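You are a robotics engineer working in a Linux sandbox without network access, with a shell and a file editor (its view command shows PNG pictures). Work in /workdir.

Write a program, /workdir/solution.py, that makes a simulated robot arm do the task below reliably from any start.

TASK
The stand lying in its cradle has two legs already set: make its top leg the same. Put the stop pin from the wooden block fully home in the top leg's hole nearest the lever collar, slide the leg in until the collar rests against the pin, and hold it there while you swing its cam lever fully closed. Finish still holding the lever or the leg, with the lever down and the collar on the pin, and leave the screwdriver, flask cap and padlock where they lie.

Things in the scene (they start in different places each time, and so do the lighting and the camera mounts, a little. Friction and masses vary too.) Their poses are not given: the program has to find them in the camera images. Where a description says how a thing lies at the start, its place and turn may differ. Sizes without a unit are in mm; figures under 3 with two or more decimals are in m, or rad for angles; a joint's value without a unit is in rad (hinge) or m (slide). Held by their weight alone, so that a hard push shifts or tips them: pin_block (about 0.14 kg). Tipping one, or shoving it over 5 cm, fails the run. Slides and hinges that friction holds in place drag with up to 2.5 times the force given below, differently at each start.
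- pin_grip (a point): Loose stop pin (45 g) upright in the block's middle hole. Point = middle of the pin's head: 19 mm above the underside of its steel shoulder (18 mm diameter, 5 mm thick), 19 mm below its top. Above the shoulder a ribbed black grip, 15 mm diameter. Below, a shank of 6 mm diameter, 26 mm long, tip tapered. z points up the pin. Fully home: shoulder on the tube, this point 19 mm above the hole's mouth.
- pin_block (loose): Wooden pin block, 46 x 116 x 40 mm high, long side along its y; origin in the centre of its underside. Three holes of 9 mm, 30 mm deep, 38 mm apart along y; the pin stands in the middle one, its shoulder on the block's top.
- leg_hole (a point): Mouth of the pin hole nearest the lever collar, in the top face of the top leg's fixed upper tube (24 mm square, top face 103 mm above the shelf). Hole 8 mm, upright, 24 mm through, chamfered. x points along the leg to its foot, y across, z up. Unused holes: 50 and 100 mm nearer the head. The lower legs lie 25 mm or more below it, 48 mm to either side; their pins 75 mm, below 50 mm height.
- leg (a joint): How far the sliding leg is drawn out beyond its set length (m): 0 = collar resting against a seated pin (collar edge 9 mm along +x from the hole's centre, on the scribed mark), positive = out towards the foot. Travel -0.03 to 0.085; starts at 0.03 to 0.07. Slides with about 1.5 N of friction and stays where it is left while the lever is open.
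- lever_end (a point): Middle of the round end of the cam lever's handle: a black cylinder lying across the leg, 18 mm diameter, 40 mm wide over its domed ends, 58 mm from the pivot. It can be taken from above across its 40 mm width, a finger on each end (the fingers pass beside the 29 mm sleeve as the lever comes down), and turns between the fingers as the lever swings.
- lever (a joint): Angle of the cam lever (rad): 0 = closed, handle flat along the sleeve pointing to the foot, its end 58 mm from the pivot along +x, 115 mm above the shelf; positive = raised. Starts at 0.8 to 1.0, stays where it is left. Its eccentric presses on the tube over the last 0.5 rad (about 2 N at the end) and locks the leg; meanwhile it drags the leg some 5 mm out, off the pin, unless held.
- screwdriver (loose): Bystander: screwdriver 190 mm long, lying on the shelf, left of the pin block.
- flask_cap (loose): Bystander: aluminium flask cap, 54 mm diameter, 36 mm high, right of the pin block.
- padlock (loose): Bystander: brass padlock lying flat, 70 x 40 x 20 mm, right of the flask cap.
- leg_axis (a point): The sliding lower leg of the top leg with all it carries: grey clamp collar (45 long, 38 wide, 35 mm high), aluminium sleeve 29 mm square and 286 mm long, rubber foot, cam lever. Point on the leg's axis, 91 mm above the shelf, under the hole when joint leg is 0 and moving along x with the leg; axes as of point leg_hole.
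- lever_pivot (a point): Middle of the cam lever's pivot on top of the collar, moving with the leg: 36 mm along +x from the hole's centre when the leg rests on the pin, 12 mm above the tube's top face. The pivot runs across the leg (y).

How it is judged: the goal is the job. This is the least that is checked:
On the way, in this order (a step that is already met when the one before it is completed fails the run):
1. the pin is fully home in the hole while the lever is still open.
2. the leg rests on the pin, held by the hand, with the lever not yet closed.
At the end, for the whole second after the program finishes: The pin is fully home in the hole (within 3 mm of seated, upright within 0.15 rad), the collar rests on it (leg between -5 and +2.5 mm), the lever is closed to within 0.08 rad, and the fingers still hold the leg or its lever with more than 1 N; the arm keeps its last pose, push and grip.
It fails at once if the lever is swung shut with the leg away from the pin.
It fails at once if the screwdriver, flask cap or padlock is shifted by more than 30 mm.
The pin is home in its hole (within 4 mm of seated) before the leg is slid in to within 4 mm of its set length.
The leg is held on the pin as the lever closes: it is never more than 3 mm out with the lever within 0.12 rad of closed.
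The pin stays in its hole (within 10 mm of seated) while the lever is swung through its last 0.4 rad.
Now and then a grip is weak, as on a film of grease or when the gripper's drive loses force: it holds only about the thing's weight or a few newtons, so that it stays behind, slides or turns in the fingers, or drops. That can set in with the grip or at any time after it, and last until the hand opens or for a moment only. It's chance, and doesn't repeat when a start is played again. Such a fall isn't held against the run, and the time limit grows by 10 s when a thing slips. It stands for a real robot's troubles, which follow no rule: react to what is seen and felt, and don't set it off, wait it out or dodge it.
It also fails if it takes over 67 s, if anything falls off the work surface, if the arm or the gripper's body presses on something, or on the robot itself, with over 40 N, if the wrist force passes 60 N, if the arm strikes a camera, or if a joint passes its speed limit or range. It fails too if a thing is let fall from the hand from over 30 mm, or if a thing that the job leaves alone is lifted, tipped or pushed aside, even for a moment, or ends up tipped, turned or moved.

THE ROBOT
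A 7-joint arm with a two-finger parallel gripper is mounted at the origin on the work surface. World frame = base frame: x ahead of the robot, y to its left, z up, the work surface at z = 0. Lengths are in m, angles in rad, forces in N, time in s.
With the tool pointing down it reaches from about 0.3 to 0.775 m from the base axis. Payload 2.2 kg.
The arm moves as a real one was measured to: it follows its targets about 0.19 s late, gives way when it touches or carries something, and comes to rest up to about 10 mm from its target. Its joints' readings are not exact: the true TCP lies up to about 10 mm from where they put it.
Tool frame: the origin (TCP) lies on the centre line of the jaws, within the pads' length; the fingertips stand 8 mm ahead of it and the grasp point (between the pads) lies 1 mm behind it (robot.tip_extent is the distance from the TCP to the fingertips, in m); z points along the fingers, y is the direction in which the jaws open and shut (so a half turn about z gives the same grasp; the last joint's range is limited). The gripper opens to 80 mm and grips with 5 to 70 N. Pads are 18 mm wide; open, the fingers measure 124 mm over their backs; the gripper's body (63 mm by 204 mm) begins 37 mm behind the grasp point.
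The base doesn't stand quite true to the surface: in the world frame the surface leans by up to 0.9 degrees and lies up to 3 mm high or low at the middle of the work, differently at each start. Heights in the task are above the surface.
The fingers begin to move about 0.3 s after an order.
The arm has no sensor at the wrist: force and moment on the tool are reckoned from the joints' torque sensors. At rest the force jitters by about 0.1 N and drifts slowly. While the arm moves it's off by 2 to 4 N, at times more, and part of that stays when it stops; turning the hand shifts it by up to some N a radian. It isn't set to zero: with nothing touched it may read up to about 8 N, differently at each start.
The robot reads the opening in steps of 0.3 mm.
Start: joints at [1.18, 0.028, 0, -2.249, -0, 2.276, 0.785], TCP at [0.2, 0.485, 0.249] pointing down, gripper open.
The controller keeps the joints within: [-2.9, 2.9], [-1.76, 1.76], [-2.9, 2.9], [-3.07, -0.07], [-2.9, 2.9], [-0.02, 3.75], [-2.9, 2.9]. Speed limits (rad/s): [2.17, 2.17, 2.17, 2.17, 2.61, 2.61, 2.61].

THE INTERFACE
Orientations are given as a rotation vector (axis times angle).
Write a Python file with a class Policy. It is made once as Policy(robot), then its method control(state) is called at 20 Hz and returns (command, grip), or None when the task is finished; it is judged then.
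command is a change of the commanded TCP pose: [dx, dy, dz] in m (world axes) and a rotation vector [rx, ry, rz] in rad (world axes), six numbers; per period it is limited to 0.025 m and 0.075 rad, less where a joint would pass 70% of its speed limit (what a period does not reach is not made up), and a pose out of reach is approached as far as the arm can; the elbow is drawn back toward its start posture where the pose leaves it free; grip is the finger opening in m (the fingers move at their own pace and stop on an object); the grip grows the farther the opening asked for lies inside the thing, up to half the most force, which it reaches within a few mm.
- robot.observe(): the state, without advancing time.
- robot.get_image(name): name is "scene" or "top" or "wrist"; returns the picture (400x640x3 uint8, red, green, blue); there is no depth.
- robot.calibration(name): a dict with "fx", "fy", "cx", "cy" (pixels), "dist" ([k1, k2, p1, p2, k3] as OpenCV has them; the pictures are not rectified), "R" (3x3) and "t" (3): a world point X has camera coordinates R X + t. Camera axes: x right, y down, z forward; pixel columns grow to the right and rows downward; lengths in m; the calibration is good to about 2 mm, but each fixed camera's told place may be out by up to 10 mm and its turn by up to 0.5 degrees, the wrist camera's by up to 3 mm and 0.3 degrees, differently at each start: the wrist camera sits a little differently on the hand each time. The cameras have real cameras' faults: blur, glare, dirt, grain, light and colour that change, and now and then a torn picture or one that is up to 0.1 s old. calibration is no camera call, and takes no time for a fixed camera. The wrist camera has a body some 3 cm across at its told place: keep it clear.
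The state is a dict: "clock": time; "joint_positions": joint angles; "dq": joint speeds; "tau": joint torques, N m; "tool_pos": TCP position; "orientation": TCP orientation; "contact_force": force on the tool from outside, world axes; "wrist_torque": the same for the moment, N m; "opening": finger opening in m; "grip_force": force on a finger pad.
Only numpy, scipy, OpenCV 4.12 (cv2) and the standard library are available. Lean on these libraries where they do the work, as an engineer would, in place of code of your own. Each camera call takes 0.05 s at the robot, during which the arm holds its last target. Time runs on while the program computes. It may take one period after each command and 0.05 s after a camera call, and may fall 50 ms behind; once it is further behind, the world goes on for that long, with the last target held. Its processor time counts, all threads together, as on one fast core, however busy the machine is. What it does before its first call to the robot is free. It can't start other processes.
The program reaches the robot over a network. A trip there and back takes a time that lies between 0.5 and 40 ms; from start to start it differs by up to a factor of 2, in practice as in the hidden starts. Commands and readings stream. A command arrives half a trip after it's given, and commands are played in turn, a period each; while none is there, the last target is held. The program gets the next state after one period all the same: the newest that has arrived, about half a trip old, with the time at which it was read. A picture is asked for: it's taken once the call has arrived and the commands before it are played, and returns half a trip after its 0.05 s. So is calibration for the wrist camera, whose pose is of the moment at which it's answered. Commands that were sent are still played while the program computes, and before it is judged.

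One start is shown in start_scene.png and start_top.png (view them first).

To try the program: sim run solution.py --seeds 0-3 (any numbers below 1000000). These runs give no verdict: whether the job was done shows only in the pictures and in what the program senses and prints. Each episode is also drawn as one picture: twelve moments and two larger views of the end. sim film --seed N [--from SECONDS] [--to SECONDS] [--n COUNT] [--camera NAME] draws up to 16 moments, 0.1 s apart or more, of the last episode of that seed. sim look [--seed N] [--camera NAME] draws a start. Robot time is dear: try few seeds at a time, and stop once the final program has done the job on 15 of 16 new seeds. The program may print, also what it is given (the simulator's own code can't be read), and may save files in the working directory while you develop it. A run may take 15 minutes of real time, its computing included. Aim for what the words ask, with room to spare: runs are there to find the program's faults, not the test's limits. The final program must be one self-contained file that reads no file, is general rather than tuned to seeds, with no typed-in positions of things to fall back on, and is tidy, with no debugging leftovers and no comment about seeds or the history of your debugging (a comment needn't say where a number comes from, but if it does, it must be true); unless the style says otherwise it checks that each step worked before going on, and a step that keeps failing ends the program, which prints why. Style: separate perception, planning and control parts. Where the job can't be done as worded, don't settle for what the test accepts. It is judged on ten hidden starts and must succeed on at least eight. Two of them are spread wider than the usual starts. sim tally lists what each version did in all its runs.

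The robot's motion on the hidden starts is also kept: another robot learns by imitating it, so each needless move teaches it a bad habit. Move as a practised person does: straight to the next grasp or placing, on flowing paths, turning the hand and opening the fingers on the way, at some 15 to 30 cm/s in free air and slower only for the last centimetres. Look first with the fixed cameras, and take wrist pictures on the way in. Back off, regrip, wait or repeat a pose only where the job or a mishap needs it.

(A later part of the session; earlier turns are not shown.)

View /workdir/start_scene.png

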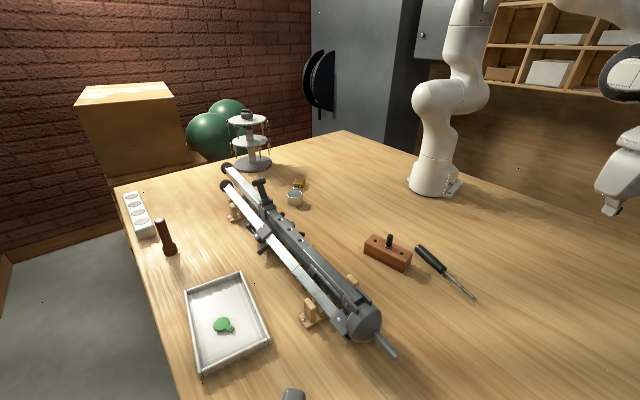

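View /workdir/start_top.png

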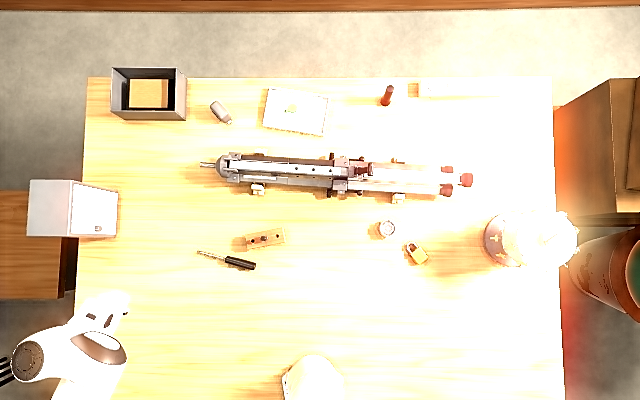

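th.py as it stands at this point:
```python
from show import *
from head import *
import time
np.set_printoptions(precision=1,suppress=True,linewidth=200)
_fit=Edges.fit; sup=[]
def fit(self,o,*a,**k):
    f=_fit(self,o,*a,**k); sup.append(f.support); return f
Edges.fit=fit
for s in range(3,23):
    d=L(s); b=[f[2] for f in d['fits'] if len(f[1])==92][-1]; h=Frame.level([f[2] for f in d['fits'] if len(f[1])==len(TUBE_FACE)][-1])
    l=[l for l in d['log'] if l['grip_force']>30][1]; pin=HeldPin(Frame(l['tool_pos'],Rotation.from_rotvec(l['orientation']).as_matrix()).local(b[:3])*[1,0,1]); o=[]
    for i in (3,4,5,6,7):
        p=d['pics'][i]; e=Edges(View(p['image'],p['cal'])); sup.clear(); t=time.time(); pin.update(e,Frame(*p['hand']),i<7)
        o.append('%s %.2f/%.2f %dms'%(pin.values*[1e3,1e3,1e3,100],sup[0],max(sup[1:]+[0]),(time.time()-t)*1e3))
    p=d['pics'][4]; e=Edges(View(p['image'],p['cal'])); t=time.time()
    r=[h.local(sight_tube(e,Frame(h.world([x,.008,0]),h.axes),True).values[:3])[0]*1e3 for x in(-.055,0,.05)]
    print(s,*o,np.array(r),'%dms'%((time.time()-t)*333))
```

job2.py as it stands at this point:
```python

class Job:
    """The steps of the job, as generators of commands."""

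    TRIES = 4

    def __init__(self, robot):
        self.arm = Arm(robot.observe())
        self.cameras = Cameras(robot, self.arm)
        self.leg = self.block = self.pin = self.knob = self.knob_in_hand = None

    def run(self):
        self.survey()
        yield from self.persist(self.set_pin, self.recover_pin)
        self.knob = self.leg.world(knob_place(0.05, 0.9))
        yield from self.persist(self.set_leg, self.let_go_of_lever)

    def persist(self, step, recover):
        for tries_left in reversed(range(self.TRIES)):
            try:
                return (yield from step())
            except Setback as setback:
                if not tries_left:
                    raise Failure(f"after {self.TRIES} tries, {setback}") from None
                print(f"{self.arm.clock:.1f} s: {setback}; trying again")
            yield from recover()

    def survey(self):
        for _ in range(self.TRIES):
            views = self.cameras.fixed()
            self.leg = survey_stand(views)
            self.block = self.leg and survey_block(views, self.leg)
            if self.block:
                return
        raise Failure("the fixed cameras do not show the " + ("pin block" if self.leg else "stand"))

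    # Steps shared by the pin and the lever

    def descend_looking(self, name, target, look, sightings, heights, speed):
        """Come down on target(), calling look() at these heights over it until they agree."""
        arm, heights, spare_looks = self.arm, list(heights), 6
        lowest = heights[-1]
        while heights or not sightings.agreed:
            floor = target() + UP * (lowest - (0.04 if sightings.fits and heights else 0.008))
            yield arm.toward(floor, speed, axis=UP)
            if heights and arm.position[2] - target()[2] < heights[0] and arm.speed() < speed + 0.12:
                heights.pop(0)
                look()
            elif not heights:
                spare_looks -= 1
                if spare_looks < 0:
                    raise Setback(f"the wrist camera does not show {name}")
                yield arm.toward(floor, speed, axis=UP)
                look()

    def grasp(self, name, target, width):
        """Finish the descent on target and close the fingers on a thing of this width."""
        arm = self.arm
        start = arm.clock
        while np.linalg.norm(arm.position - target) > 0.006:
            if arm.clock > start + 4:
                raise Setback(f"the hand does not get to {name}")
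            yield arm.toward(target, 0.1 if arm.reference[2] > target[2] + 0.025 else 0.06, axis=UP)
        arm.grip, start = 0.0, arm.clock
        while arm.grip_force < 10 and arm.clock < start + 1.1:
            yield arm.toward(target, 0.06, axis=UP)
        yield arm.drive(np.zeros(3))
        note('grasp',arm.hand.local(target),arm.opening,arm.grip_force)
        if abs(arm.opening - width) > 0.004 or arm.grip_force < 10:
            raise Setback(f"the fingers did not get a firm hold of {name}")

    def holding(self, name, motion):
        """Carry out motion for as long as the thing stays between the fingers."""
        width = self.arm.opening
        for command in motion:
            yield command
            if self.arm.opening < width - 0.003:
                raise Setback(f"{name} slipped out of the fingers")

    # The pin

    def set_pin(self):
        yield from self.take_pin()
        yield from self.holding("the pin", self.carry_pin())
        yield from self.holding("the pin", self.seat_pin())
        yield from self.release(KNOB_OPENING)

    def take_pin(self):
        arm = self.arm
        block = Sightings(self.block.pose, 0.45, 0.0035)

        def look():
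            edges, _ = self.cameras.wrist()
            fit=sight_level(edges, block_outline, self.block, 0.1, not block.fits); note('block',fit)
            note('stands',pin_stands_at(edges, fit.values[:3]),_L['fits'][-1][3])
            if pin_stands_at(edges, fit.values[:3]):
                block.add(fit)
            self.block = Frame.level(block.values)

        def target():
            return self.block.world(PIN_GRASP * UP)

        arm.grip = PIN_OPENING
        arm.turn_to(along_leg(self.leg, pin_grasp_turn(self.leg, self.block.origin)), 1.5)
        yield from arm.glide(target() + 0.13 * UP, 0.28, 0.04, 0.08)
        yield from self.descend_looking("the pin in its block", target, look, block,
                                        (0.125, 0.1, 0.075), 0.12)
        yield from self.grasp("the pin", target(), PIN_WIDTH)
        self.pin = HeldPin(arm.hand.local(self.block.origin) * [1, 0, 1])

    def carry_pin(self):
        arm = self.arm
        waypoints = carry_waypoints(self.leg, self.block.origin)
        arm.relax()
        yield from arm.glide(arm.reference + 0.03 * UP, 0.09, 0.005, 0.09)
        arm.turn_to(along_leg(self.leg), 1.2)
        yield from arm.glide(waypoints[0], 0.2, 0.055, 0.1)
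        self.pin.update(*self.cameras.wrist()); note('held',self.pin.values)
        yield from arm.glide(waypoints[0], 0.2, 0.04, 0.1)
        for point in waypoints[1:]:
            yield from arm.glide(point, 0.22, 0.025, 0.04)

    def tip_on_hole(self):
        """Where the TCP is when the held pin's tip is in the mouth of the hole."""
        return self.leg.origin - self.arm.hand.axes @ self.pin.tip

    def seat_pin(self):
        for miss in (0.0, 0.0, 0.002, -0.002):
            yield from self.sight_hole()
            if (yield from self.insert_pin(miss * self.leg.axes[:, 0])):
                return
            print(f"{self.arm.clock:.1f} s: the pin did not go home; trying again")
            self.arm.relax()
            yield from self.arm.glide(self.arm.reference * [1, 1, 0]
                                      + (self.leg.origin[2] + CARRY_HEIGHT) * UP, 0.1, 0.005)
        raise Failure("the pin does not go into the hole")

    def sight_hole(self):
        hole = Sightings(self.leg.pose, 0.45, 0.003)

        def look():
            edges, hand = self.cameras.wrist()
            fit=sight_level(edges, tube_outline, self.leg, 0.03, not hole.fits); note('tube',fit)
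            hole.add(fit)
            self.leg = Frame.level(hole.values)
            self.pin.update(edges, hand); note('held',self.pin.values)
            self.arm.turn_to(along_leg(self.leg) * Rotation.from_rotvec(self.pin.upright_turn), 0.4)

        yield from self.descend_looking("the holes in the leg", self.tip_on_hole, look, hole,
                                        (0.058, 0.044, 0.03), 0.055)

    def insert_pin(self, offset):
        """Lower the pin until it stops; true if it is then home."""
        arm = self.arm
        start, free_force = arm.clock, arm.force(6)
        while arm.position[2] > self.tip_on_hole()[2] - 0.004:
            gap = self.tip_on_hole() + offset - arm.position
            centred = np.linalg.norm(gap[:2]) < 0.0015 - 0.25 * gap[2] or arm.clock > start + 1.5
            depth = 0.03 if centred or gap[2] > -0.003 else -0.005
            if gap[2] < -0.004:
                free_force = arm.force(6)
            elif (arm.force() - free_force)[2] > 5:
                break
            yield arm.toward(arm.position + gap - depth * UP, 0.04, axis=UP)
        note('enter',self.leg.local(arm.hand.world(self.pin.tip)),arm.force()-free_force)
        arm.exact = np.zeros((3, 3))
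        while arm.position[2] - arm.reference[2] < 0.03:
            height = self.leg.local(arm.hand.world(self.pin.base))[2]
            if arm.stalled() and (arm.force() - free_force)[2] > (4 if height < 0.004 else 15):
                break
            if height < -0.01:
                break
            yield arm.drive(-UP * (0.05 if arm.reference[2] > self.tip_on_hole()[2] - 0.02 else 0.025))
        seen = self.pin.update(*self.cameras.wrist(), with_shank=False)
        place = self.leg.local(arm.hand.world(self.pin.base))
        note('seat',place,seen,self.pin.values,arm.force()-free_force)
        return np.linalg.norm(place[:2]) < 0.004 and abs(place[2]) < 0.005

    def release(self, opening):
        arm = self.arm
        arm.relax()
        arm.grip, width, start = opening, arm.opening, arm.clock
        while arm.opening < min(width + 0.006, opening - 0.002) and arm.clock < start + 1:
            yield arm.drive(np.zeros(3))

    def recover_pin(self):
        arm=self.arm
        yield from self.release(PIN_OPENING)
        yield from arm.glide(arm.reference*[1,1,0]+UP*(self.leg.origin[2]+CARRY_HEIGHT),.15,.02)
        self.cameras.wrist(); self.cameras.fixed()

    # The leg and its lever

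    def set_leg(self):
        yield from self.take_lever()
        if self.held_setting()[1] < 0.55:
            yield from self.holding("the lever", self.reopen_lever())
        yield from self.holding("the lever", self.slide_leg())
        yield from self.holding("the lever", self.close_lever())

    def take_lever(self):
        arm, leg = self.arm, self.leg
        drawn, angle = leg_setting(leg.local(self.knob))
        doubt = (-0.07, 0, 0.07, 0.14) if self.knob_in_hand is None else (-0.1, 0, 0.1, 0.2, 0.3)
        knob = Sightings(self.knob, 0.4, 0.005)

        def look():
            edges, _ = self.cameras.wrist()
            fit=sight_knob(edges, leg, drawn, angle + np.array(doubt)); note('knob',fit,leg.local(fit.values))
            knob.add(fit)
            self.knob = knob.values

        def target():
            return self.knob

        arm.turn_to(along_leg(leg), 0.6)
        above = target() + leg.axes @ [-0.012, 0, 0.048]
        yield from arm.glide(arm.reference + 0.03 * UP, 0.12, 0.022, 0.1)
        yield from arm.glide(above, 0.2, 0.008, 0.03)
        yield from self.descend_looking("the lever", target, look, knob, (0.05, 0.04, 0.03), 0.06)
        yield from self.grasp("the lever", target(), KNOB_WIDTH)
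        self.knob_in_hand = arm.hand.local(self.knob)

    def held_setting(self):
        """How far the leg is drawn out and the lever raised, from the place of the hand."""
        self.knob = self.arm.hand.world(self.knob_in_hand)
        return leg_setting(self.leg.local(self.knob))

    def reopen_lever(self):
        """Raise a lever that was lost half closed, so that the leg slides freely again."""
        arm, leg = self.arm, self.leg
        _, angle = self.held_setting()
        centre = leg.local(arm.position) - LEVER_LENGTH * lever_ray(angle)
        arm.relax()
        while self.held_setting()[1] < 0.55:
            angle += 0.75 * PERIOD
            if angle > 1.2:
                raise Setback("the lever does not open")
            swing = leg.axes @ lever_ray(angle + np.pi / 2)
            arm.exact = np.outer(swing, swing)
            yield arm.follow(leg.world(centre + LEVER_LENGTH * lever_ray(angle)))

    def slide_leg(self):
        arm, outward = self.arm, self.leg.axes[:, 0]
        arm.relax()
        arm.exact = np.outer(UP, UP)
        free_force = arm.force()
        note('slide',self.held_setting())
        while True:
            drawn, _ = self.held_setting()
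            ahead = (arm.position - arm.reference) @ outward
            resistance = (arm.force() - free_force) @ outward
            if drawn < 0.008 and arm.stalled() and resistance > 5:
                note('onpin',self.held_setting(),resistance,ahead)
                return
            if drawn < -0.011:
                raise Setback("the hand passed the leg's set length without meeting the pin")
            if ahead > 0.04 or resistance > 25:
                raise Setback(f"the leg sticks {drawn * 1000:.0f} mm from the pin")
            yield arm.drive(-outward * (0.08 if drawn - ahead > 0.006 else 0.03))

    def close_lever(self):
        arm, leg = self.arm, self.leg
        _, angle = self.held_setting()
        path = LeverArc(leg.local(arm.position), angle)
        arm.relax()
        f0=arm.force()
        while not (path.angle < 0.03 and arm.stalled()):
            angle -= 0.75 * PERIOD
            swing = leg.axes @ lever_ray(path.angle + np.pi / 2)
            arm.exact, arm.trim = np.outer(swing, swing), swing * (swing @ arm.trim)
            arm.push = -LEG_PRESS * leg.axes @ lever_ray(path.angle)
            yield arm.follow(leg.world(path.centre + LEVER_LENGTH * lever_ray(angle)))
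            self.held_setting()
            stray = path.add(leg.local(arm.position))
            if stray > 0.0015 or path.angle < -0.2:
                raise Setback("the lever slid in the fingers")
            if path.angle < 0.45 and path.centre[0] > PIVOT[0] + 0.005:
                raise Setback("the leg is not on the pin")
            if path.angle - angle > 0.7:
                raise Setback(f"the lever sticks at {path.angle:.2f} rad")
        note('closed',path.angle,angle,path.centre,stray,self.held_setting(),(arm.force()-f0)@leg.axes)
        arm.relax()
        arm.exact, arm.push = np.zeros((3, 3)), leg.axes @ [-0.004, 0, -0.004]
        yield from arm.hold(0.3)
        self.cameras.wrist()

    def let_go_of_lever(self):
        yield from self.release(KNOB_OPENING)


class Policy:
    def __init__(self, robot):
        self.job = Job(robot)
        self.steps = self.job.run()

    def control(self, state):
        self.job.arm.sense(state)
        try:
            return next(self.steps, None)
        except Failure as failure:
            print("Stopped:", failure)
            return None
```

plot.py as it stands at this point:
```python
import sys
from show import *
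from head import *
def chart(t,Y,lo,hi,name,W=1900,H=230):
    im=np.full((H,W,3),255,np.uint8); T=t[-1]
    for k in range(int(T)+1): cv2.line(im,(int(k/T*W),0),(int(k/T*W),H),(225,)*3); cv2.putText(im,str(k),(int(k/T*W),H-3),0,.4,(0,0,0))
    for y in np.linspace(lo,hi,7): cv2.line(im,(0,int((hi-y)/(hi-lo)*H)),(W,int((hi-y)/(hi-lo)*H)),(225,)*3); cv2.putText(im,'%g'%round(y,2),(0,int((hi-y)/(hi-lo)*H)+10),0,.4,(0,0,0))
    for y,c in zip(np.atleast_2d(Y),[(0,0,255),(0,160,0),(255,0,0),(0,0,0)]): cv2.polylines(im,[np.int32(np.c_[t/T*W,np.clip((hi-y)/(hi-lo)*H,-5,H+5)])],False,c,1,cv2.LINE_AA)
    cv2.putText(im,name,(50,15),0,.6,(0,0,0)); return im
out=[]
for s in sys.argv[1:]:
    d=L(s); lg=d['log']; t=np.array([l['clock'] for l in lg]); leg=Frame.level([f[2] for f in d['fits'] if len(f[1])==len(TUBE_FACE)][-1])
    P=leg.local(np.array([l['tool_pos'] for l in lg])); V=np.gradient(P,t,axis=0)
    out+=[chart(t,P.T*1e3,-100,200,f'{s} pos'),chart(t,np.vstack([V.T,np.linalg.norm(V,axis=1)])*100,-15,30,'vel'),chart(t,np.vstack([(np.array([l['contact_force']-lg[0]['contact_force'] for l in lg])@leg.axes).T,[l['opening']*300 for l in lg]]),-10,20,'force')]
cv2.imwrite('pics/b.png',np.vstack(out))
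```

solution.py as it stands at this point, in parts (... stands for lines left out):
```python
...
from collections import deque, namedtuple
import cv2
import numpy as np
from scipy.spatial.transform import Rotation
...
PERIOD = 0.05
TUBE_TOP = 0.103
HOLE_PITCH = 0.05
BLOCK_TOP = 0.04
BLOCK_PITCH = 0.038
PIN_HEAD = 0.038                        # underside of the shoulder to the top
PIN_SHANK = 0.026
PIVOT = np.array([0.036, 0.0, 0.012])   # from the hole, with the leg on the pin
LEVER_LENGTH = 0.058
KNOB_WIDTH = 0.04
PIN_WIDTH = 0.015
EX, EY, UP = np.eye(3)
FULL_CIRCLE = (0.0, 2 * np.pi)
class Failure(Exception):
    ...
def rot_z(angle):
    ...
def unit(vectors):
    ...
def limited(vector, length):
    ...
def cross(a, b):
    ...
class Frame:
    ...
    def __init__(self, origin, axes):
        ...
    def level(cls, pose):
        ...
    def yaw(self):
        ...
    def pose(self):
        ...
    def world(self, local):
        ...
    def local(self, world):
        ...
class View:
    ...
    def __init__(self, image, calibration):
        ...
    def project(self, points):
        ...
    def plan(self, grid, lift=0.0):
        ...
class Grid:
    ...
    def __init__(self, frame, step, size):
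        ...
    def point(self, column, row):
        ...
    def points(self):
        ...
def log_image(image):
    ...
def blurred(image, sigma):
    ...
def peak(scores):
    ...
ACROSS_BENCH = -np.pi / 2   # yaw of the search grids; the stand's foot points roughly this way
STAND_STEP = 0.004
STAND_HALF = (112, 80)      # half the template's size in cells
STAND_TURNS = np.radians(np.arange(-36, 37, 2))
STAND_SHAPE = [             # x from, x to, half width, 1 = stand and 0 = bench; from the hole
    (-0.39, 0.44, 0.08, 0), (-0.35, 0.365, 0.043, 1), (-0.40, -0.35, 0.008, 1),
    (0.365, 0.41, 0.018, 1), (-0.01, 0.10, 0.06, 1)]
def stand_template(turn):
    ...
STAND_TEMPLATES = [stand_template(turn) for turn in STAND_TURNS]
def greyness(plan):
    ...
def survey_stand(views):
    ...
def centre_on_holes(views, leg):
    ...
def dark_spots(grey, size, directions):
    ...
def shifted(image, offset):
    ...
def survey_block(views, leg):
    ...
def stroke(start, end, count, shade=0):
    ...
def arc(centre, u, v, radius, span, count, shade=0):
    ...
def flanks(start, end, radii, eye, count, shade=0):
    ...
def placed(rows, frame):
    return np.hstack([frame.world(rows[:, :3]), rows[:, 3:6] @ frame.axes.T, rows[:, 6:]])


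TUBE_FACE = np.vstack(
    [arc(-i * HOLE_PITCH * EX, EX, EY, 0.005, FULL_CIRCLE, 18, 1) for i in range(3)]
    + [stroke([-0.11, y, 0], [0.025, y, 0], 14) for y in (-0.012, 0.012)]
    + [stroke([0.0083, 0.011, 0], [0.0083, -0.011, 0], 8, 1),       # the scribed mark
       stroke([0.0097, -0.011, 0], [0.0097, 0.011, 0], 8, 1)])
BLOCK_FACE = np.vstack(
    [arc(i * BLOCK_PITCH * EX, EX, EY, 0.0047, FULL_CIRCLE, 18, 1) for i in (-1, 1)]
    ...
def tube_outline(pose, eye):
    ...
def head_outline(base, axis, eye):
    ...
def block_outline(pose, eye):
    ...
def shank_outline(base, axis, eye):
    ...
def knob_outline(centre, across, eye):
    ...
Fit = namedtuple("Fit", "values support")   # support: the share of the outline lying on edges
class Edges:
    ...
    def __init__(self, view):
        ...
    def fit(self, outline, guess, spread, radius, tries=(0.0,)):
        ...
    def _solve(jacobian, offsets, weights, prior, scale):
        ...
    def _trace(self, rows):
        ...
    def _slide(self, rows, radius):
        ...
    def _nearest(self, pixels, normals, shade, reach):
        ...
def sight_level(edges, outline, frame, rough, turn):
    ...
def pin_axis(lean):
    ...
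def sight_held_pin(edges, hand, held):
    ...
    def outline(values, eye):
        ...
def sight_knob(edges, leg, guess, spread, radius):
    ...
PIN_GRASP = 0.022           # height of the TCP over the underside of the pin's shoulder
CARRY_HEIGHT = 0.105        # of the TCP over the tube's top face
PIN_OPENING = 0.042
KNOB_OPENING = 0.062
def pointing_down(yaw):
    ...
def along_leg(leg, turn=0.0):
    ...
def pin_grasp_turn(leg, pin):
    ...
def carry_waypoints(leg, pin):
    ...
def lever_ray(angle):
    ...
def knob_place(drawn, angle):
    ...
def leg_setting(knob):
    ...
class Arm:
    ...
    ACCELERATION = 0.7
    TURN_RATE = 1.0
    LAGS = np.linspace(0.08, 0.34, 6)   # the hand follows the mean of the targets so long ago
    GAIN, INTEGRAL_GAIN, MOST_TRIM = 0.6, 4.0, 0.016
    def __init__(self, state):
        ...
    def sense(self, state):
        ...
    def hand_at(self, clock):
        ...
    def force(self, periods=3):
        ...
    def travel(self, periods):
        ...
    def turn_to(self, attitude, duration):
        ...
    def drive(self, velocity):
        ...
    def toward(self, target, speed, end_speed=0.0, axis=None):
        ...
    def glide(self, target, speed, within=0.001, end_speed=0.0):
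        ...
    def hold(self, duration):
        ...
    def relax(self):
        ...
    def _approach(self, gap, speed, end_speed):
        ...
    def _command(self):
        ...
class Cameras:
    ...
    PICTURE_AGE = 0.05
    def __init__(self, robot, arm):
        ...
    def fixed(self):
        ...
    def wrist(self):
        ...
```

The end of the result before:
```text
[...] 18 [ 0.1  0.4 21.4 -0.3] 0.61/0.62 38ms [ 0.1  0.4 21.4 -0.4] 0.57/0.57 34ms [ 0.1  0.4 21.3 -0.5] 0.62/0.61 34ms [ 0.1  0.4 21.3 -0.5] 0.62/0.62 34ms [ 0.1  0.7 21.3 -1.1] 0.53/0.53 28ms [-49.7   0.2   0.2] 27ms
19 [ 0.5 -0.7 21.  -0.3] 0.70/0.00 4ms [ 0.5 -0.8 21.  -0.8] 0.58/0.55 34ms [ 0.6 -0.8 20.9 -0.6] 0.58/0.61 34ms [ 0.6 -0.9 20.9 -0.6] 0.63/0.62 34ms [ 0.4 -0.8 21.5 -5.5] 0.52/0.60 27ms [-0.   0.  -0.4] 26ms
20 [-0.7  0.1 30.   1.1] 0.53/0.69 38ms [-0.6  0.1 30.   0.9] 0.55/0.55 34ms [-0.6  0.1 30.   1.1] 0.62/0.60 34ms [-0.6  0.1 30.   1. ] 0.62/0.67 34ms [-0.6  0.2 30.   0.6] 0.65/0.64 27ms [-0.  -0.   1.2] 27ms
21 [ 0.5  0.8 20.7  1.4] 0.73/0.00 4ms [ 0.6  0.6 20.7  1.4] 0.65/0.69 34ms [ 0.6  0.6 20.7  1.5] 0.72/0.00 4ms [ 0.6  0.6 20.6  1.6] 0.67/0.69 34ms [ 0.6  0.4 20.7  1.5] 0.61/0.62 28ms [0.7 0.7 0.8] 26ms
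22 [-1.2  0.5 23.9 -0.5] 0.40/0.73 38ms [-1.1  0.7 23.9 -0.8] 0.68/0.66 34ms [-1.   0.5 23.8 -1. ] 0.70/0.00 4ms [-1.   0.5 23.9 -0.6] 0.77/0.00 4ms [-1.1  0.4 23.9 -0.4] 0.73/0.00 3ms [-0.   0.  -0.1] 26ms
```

```bash
cd /workdir; python3 - <<'E'
s=open('head.py').read()
s=s.replace("-0.011, 0], 8, 1),       #","-0.011, 0], 14, 1),      #").replace("0.011, 0], 8, 1)])","0.011, 0], 14, 1)])")
s=s.replace("        if fit.support < 0.68:\n","        if fit.support < (0.7 if first else min(0.7, self.support - 0.04)):\n")
s=s.replace("#JOB\n","")
open('head.py','w').write(s)
E
sed -i 's/==len(TUBE_FACE)/ in (98,110)/' th.py plot.py; python3 th.py | sed 's/.*ms \[/[/' | tr '\n' ' '
cat > job3.py <<'E'

class Job:
    """The steps of the job, as generators of commands."""

    TRIES = 4
    FIRM_GRIP = 10.0    # N on a pad

    def __init__(self, robot):
        self.arm = Arm(robot.observe())
        self.cameras = Cameras(robot, self.arm)
        self.leg = self.block = None            # frames of the leg's hole and of the block's top
        self.pin = None                         # HeldPin, once it has been grasped
        self.knob = self.knob_in_hand = None    # the lever's end, in the world and the tool frame

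    def run(self):
        self.survey()
        yield from self.persist(self.set_pin, self.leave_pin)
        self.knob = self.leg.world(knob_place(0.05, 0.9))
        yield from self.persist(self.set_leg, lambda: self.release(KNOB_OPENING))

    def report(self, text):
        print(f"{self.arm.clock:5.1f} s: {text}")

    def persist(self, step, recover):
        """Carry out step, and after a setback recover and try it again."""
        for tries_left in reversed(range(self.TRIES)):
            try:
                return (yield from step())
            except Setback as setback:
                if not tries_left:
                    raise Failure(f"after {self.TRIES} tries, {setback}") from None
                self.report(f"{setback}; trying again")
            yield from recover()

    def survey(self):
        for _ in range(self.TRIES):
            views = self.cameras.fixed()
            self.leg = survey_stand(views)
            self.block = self.leg and survey_block(views, self.leg)
            if self.block:
                return
        raise Failure("the fixed cameras do not show the " + ("pin block" if self.leg else "stand"))

    # Moves shared by the pin and the lever

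    def descend_looking(self, name, target, look, sightings, heights, speed):
        """Come down toward target(), calling look() at these heights, until sightings agree."""
        arm, heights, lowest = self.arm, list(heights), heights[-1]
        deadline = arm.clock + 5
        while heights:
            if arm.clock > deadline:
                raise Setback(f"the hand does not get to {name}")
            floor = lowest - (0.04 if sightings.fits else 0.008)
            yield arm.toward(target() + floor * UP, speed, axis=UP)
            if arm.position[2] - target()[2] < heights[0] and arm.speed() < speed + 0.12:
                heights.pop(0)
                look()
        # A smear or a glint may hide the thing: shift the hand aside from picture to picture.
        for aside in (0.0, 0.0, 0.012, 0.012, -0.012, -0.012):
            if sightings.agreed:
                return
            for _ in range(5):
                yield arm.toward(target() + lowest * UP + aside * self.leg.axes[:, 1], speed)
            look()
        if not sightings.agreed:
            raise Setback(f"the wrist camera does not show {name}")

    def grasp(self, name, target, width):
        """Finish the descent on target and close the fingers on a thing of this width."""
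        arm = self.arm
        deadline, free_force = arm.clock + 4, arm.force(6)
        while np.linalg.norm(arm.position - target) > 0.006:
            if arm.clock > deadline or (arm.force() - free_force)[2] > 12:
                raise Setback(f"the hand does not get to {name}")
            yield arm.toward(target, 0.1 if arm.reference[2] > target[2] + 0.025 else 0.06, axis=UP)
        arm.grip, deadline = 0.0, arm.clock + 1.1
        while arm.grip_force < self.FIRM_GRIP and arm.clock < deadline:
            yield arm.toward(target, 0.06, axis=UP)
        yield from arm.hold(PERIOD)
        note('grasp',arm.hand.local(target),arm.opening,arm.grip_force)
        if abs(arm.opening - width) > 0.004 or arm.grip_force < self.FIRM_GRIP:
            raise Setback(f"the fingers did not get a firm hold of {name}")

    def holding(self, name, motion, least_force=0.0):
        """Carry out motion for as long as the thing stays gripped between the fingers."""
        width = self.arm.opening
        for command in motion:
            yield command
            if self.arm.opening < width - 0.003:
                raise Setback(f"{name} slipped out of the fingers")
            if self.arm.grip_force < least_force:
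                raise Setback(f"the grip on {name} gave way")

    def release(self, opening):
        arm = self.arm
        arm.relax()
        free, deadline = min(arm.opening + 0.006, opening - 0.002), arm.clock + 1
        arm.grip = opening
        while arm.opening < free and arm.clock < deadline:
            yield from arm.hold(PERIOD)

    def rise(self, within):
        """Straight up to the height at which the pin is carried."""
        self.arm.relax()
        height = self.leg.origin[2] + CARRY_HEIGHT
        yield from self.arm.glide(np.append(self.arm.position[:2], height), 0.15, within)

    # The pin

    def set_pin(self):
        lost_over_hole = self.pin and np.linalg.norm(self.leg.local(self.arm.position)[:2]) < 0.03
        if lost_over_hole and (yield from self.pin_fell_home()):
            self.report("the pin has dropped home by itself")
            return
        yield from self.take_pin()
        yield from self.holding("the pin", self.carry_pin())
        yield from self.holding("the pin", self.seat_pin())
        yield from self.release(KNOB_OPENING)

    def leave_pin(self):
        yield from self.release(PIN_OPENING)
        yield from self.rise(0.02)

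    def pin_fell_home(self):
        self.arm.turn_to(along_leg(self.leg), 0.4)
        yield from self.arm.glide(self.leg.world(CARRY_HEIGHT * UP), 0.15, 0.003)
        yield from self.arm.hold(0.4)
        return sum(pin_stands_in(self.cameras.wrist()[0], self.leg.origin) for _ in range(3)) >= 2

    def take_pin(self):
        arm = self.arm
        block, pin_seen = Sightings(self.block.pose, 0.45, 0.0035), []

        def look():
            edges, _ = self.cameras.wrist()
            fit = sight_block(edges, self.block, rough=not block.fits)
            note('block',fit)
            if block.add(fit):
                pin_seen.append(pin_stands_in(edges, fit.values[:3]))
            self.block = Frame.level(block.values)

        def target():
            return self.block.world(PIN_GRASP * UP)

        arm.grip = PIN_OPENING
        arm.turn_to(along_leg(self.leg, pin_grasp_turn(self.leg, self.block.origin)), 1.5)
        yield from arm.glide(target() + 0.13 * UP, 0.28, 0.04, 0.08)
        yield from self.descend_looking("the block", target, look, block, (0.125, 0.1, 0.075), 0.12)
        note('pin_seen',pin_seen)
        if self.pin and np.mean(pin_seen) < 0.5:
            raise Failure("the pin has fallen: it stands neither in its block nor in the leg")
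        yield from self.grasp("the pin", target(), PIN_WIDTH)
        self.pin = HeldPin(arm.hand.local(self.block.origin) * [1, 0, 1])

    def carry_pin(self):
        arm = self.arm
        above_block, *onward = carry_waypoints(self.leg, self.block.origin)
        arm.relax()
        yield from arm.glide(arm.reference + 0.03 * UP, 0.09, 0.005, 0.09)
        yield from arm.glide(above_block, 0.2, 0.055, 0.1)
        self.pin.update(*self.cameras.wrist())
        note('held',self.pin.values,self.pin.support)
        arm.turn_to(along_leg(self.leg), 0.9)
        yield from arm.glide(above_block, 0.2, 0.04, 0.1)
        for point in onward:
            yield from arm.glide(point, 0.22, 0.025, 0.04)

    def tip_in_mouth(self):
        """Where the TCP is when the held pin's tip is in the mouth of the hole."""
        return self.leg.origin - self.arm.hand.axes @ self.pin.tip

    def seat_pin(self):
        shifts = iter((0.0, 0.0, 0.002, -0.002))

        def attempt():
            yield from self.sight_hole()
            yield from self.enter_hole(next(shifts) * self.leg.axes[:, 0])
            yield from self.press_home()

        yield from self.persist(attempt, lambda: self.rise(0.005))

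    def sight_hole(self):
        hole = Sightings(self.leg.pose, 0.45, 0.003)

        def look():
            edges, hand = self.cameras.wrist()
            fit = sight_tube(edges, self.leg, rough=not hole.fits)
            note('tube',fit)
            hole.add(fit)
            self.leg = Frame.level(hole.values)
            self.pin.update(edges, hand)
            note('held',self.pin.values,self.pin.support)
            self.arm.turn_to(along_leg(self.leg) * self.pin.upright_turn, 0.4)

        yield from self.descend_looking("the holes in the leg", self.tip_in_mouth, look, hole,
                                        (0.058, 0.044, 0.03), 0.055)

    def enter_hole(self, shift):
        """Lower the pin's tip into the hole, holding back above it while it is off centre."""
        arm = self.arm
        start, free_force = arm.clock, arm.force(6)
        while arm.clock < start + 4:
            gap = self.tip_in_mouth() + shift - arm.position
            height = -gap[2]
            if height > 0.004:
                free_force = arm.force(6)
            elif height < -0.004 or (arm.force() - free_force)[2] > 5:
                break
            centred = np.linalg.norm(gap[:2]) < 0.0015 + 0.25 * height
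            go_on = centred or height < 0.003 or arm.clock > start + 1.5
            yield arm.toward(arm.position + gap + (-0.03 if go_on else 0.005) * UP, 0.04, axis=UP)
            if arm.position[2] - arm.reference[2] > 0.025:
                break
        self.free_force = free_force
        note('enter',self.leg.local(arm.hand.world(self.pin.tip)),arm.force()-free_force)

    def press_home(self):
        """Lower the pin, letting the hole guide it, until it stops; check that it is home."""
        arm = self.arm

        def shoulder():
            return self.leg.local(arm.hand.world(self.pin.base))

        arm.exact = np.zeros((3, 3))
        while arm.position[2] - arm.reference[2] < 0.03 and shoulder()[2] > -0.01:
            enough = 4 if shoulder()[2] < 0.007 else 15
            if arm.stalled() and (arm.force() - self.free_force)[2] > enough:
                break
            fast = arm.reference[2] > self.tip_in_mouth()[2] - 0.02
            yield arm.drive(-UP * (0.05 if fast else 0.025))
        self.pin.update(*self.cameras.wrist(), with_shank=False)
        note('seat',shoulder(),self.pin.values,self.pin.support,arm.force()-self.free_force)
        if np.linalg.norm(shoulder()[:2]) > 0.005 or abs(shoulder()[2]) > 0.007:
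            raise Setback("the pin did not go home")
        self.report("the pin is home")

    # The leg and its lever

    def set_leg(self):
        yield from self.take_lever()
        steps = [self.slide_leg, self.close_lever]
        if self.held_setting()[1] < CAM_FREE:
            steps.insert(0, self.reopen_lever)
        for step in steps:
            yield from self.holding("the lever", step(), self.FIRM_GRIP)

    def take_lever(self):
        arm, leg = self.arm, self.leg
        drawn, angle = leg_setting(leg.local(self.knob))
        untouched = self.knob_in_hand is None
        angles = angle + np.array([-0.07, 0, 0.07, 0.14] if untouched else [-0.1, 0, 0.1, 0.2, 0.3])
        knob = Sightings(self.knob, 0.38, 0.005)

        def look():
            fit = sight_knob(self.cameras.wrist()[0], leg, drawn, angles)
            note('knob',fit,leg.local(fit.values))
            knob.add(fit)
            self.knob = knob.values

        arm.grip = KNOB_OPENING
        arm.turn_to(along_leg(leg), 0.6)
        if arm.reference[2] < self.knob[2] + 0.02:
            yield from arm.glide(arm.reference + 0.03 * UP, 0.12, 0.022, 0.1)
        yield from arm.glide(self.knob + leg.axes @ [-0.012, 0, 0.048], 0.2, 0.008, 0.03)
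        yield from self.descend_looking("the lever", lambda: self.knob, look, knob,
                                        (0.05, 0.04, 0.03), 0.06)
        yield from self.grasp("the lever", self.knob, KNOB_WIDTH)
        self.knob_in_hand = arm.hand.local(self.knob)

    def held_setting(self):
        """Follow the lever's end with the hand; returns the leg's and the lever's setting."""
        self.knob = self.arm.hand.world(self.knob_in_hand)
        return leg_setting(self.leg.local(self.knob))

    def swing(self, centre, angle, actual):
        """One period of leading the hand to angle about centre, stiff only along the arc."""
        arm, leg = self.arm, self.leg
        tangent = leg.axes @ lever_ray(actual + np.pi / 2)
        arm.exact = np.outer(tangent, tangent)
        arm.trim = arm.exact @ arm.trim
        return arm.follow(leg.world(centre + LEVER_LENGTH * lever_ray(angle)))

    def reopen_lever(self):
        """Raise a lever that was lost half closed, so that the leg slides freely again."""
        angle = actual = self.held_setting()[1]
        centre = self.leg.local(self.arm.position) - LEVER_LENGTH * lever_ray(angle)
        self.arm.relax()
        while actual < CAM_FREE:
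            angle += SWING_RATE * PERIOD
            if angle > actual + 0.7:
                raise Setback("the lever does not open")
            yield self.swing(centre, angle, actual)
            actual = self.held_setting()[1]

    def slide_leg(self):
        """Push the leg in by its lever until it is felt to stop on the pin."""
        arm, outward = self.arm, self.leg.axes[:, 0]
        arm.relax()
        arm.exact = np.outer(UP, UP)
        free_force, recent = arm.force(), deque(maxlen=3)
        note('slide',self.held_setting())
        while True:
            drawn, _ = self.held_setting()
            recent.append(drawn)
            ahead = (arm.position - arm.reference) @ outward
            resistance = (arm.force() - free_force) @ outward
            if drawn < 0.008 and resistance > 5 and ahead > 0.01 and recent[0] - drawn < 0.0006:
                note('onpin',self.held_setting(),resistance,ahead)
                self.report("the leg rests on the pin")
                return
            if drawn < -0.011:
                raise Setback("the hand passed the leg's set length without meeting the pin")
            if ahead > 0.04 or resistance > 25:
                raise Setback(f"the leg sticks {drawn * 1000:.0f} mm from the pin")
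            yield arm.drive(-outward * (0.08 if drawn - ahead > 0.006 else 0.03))

    def close_lever(self):
        """Swing the lever down to its stop, pressing toward its pivot to keep the leg on the pin.

        While the leg stays put and the grip holds, the hand runs on a circle about the pivot.
        """
        arm, leg = self.arm, self.leg
        _, angle = self.held_setting()
        path = LeverArc(leg.local(arm.position), angle)
        arm.relax()
        while not (path.angle < 0.03 and path.angle - angle > 0.15 and arm.stalled()):
            angle -= SWING_RATE * PERIOD
            arm.push = -LEG_PRESS * leg.axes @ lever_ray(path.angle)
            yield self.swing(path.centre, angle, path.angle)
            self.held_setting()
            stray = path.add(leg.local(arm.position))
            if stray > 0.0015 or path.angle < -0.2:
                raise Setback("the lever slid in the fingers")
            if path.angle < 0.45 and path.centre[0] > PIVOT[0] + 0.006:
                raise Setback("the leg is not on the pin")
            if path.angle - angle > 0.7:
                raise Setback(f"the lever sticks at {path.angle:.2f} rad")
        note('closed',path.angle,angle,path.centre,stray,self.held_setting())
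        arm.relax()
        arm.exact, arm.push = np.zeros((3, 3)), leg.axes @ [-0.004, 0, -0.004]
        yield from arm.hold(0.2)
        self.report(f"the lever is closed, at {path.angle:.2f} rad; the hand kept to its arc "
                    f"within {stray * 1000:.1f} mm and grips with {arm.grip_force:.0f} N")


class Policy:
    def __init__(self, robot):
        self.job = Job(robot)
        self.commands = self.job.run()

    def control(self, state):
        self.job.arm.sense(state)
        try:
            return next(self.commands, None)
        except Failure as failure:
            self.job.report(f"stopped: {failure}")
            return None
E
python3 - <<'E'
s=open('head.py').read()
def sub(a,b):
    global s
    assert a in s,a
    s=s.replace(a,b)
sub('''    def add(self, fit):
        if fit.support < self.least_support:
            return
''','''    def add(self, fit):
        """Take in a fit if it is good enough, and say whether it was."""
        if fit.support < self.least_support:
            return False
''')
sub("        self.agreed = len(group) > 1\n","        self.agreed = len(group) > 1\n        return True\n")
sub("return EY * self.values[3] * (abs(self.values[3]) > 0.04)","lean = self.values[3]\n        return Rotation.from_rotvec(EY * (lean if abs(lean) > 0.04 else 0.0))")
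sub("holds the leg on the pin\n","holds the leg on the pin\nSWING_RATE = 0.75\nCAM_FREE = 0.55             # lever angle above which the cam does not touch the tube\n")
open('head.py','w').write(s)
s=open('job3.py').read()
# pass the unloaded force reading on, rather than keeping it on the job
sub('''            yield from self.enter_hole(next(shifts) * self.leg.axes[:, 0])
            yield from self.press_home()''','''            free_force = yield from self.enter_hole(next(shifts) * self.leg.axes[:, 0])
            yield from self.press_home(free_force)''')
sub("        self.free_force = free_force\n","")
sub("arm.force()-free_force)\n\n    def press_home(self)","arm.force()-free_force)\n        return free_force\n\n    def press_home(self, free_force)")
s=s.replace("self.free_force","free_force")
sub('holding back above it while it is off centre."""','holding back above it while it is off centre.\n\n        Returns the force reading from just before it could touch.\n        """')
open('job3.py','w').write(s)
E
python3 - <<'E'
from head import *
# check sign of upright_turn
p=HeldPin([0,0,.022]); p.values[3]=.3
print((pointing_down(1.)*p.upright_turn).apply(p.base_and_axis(p.values)[1]))
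for d in (.08,.09,.1,.11,.12,.13,.14): print(d,np.degrees(pin_grasp_turn(Frame.level([0,0,0,0]),np.array([0,-d,0]))))
E
```

```text
[ 0.4  0.3 -0.3] 37ms [-1.  -0.8 -2.9] 40ms [-3.6 -0.2 -3.9] 32ms [ 0.5  0.5 -0.2] 30ms [0.1 0.2 0.2] 29ms [1.3 1.4 1.2] 30ms [1.3 1.4 1.3] 29ms [ 0.1  0.1 -1.1] 32ms [-0.6  0.8 -0.6] 30ms [0.2 0.2 0.2] 31ms [0.9 1.  0.6] 30ms [-1.4 -1.1 -1.1] 30ms [0.4 0.5 0.8] 30ms [ 0.8  0.8 -0.3] 31ms [-0.8 -0.8 47.8] 32ms [0.2 0.2 0.2] 32ms [ 0.  -0.  -0.4] 31ms [-0.1 -0.   1.1] 32ms [0.6 0.7 1.3] 33ms [-0.1  0.  -0.8] 31ms [ 1.31740903e-17 -4.17697082e-17  1.00000000e+00]
0.08 85.0
0.09 75.0
0.1 70.0
0.11 65.0
0.12 55.0
0.13 -45.0
0.14 0.0
```

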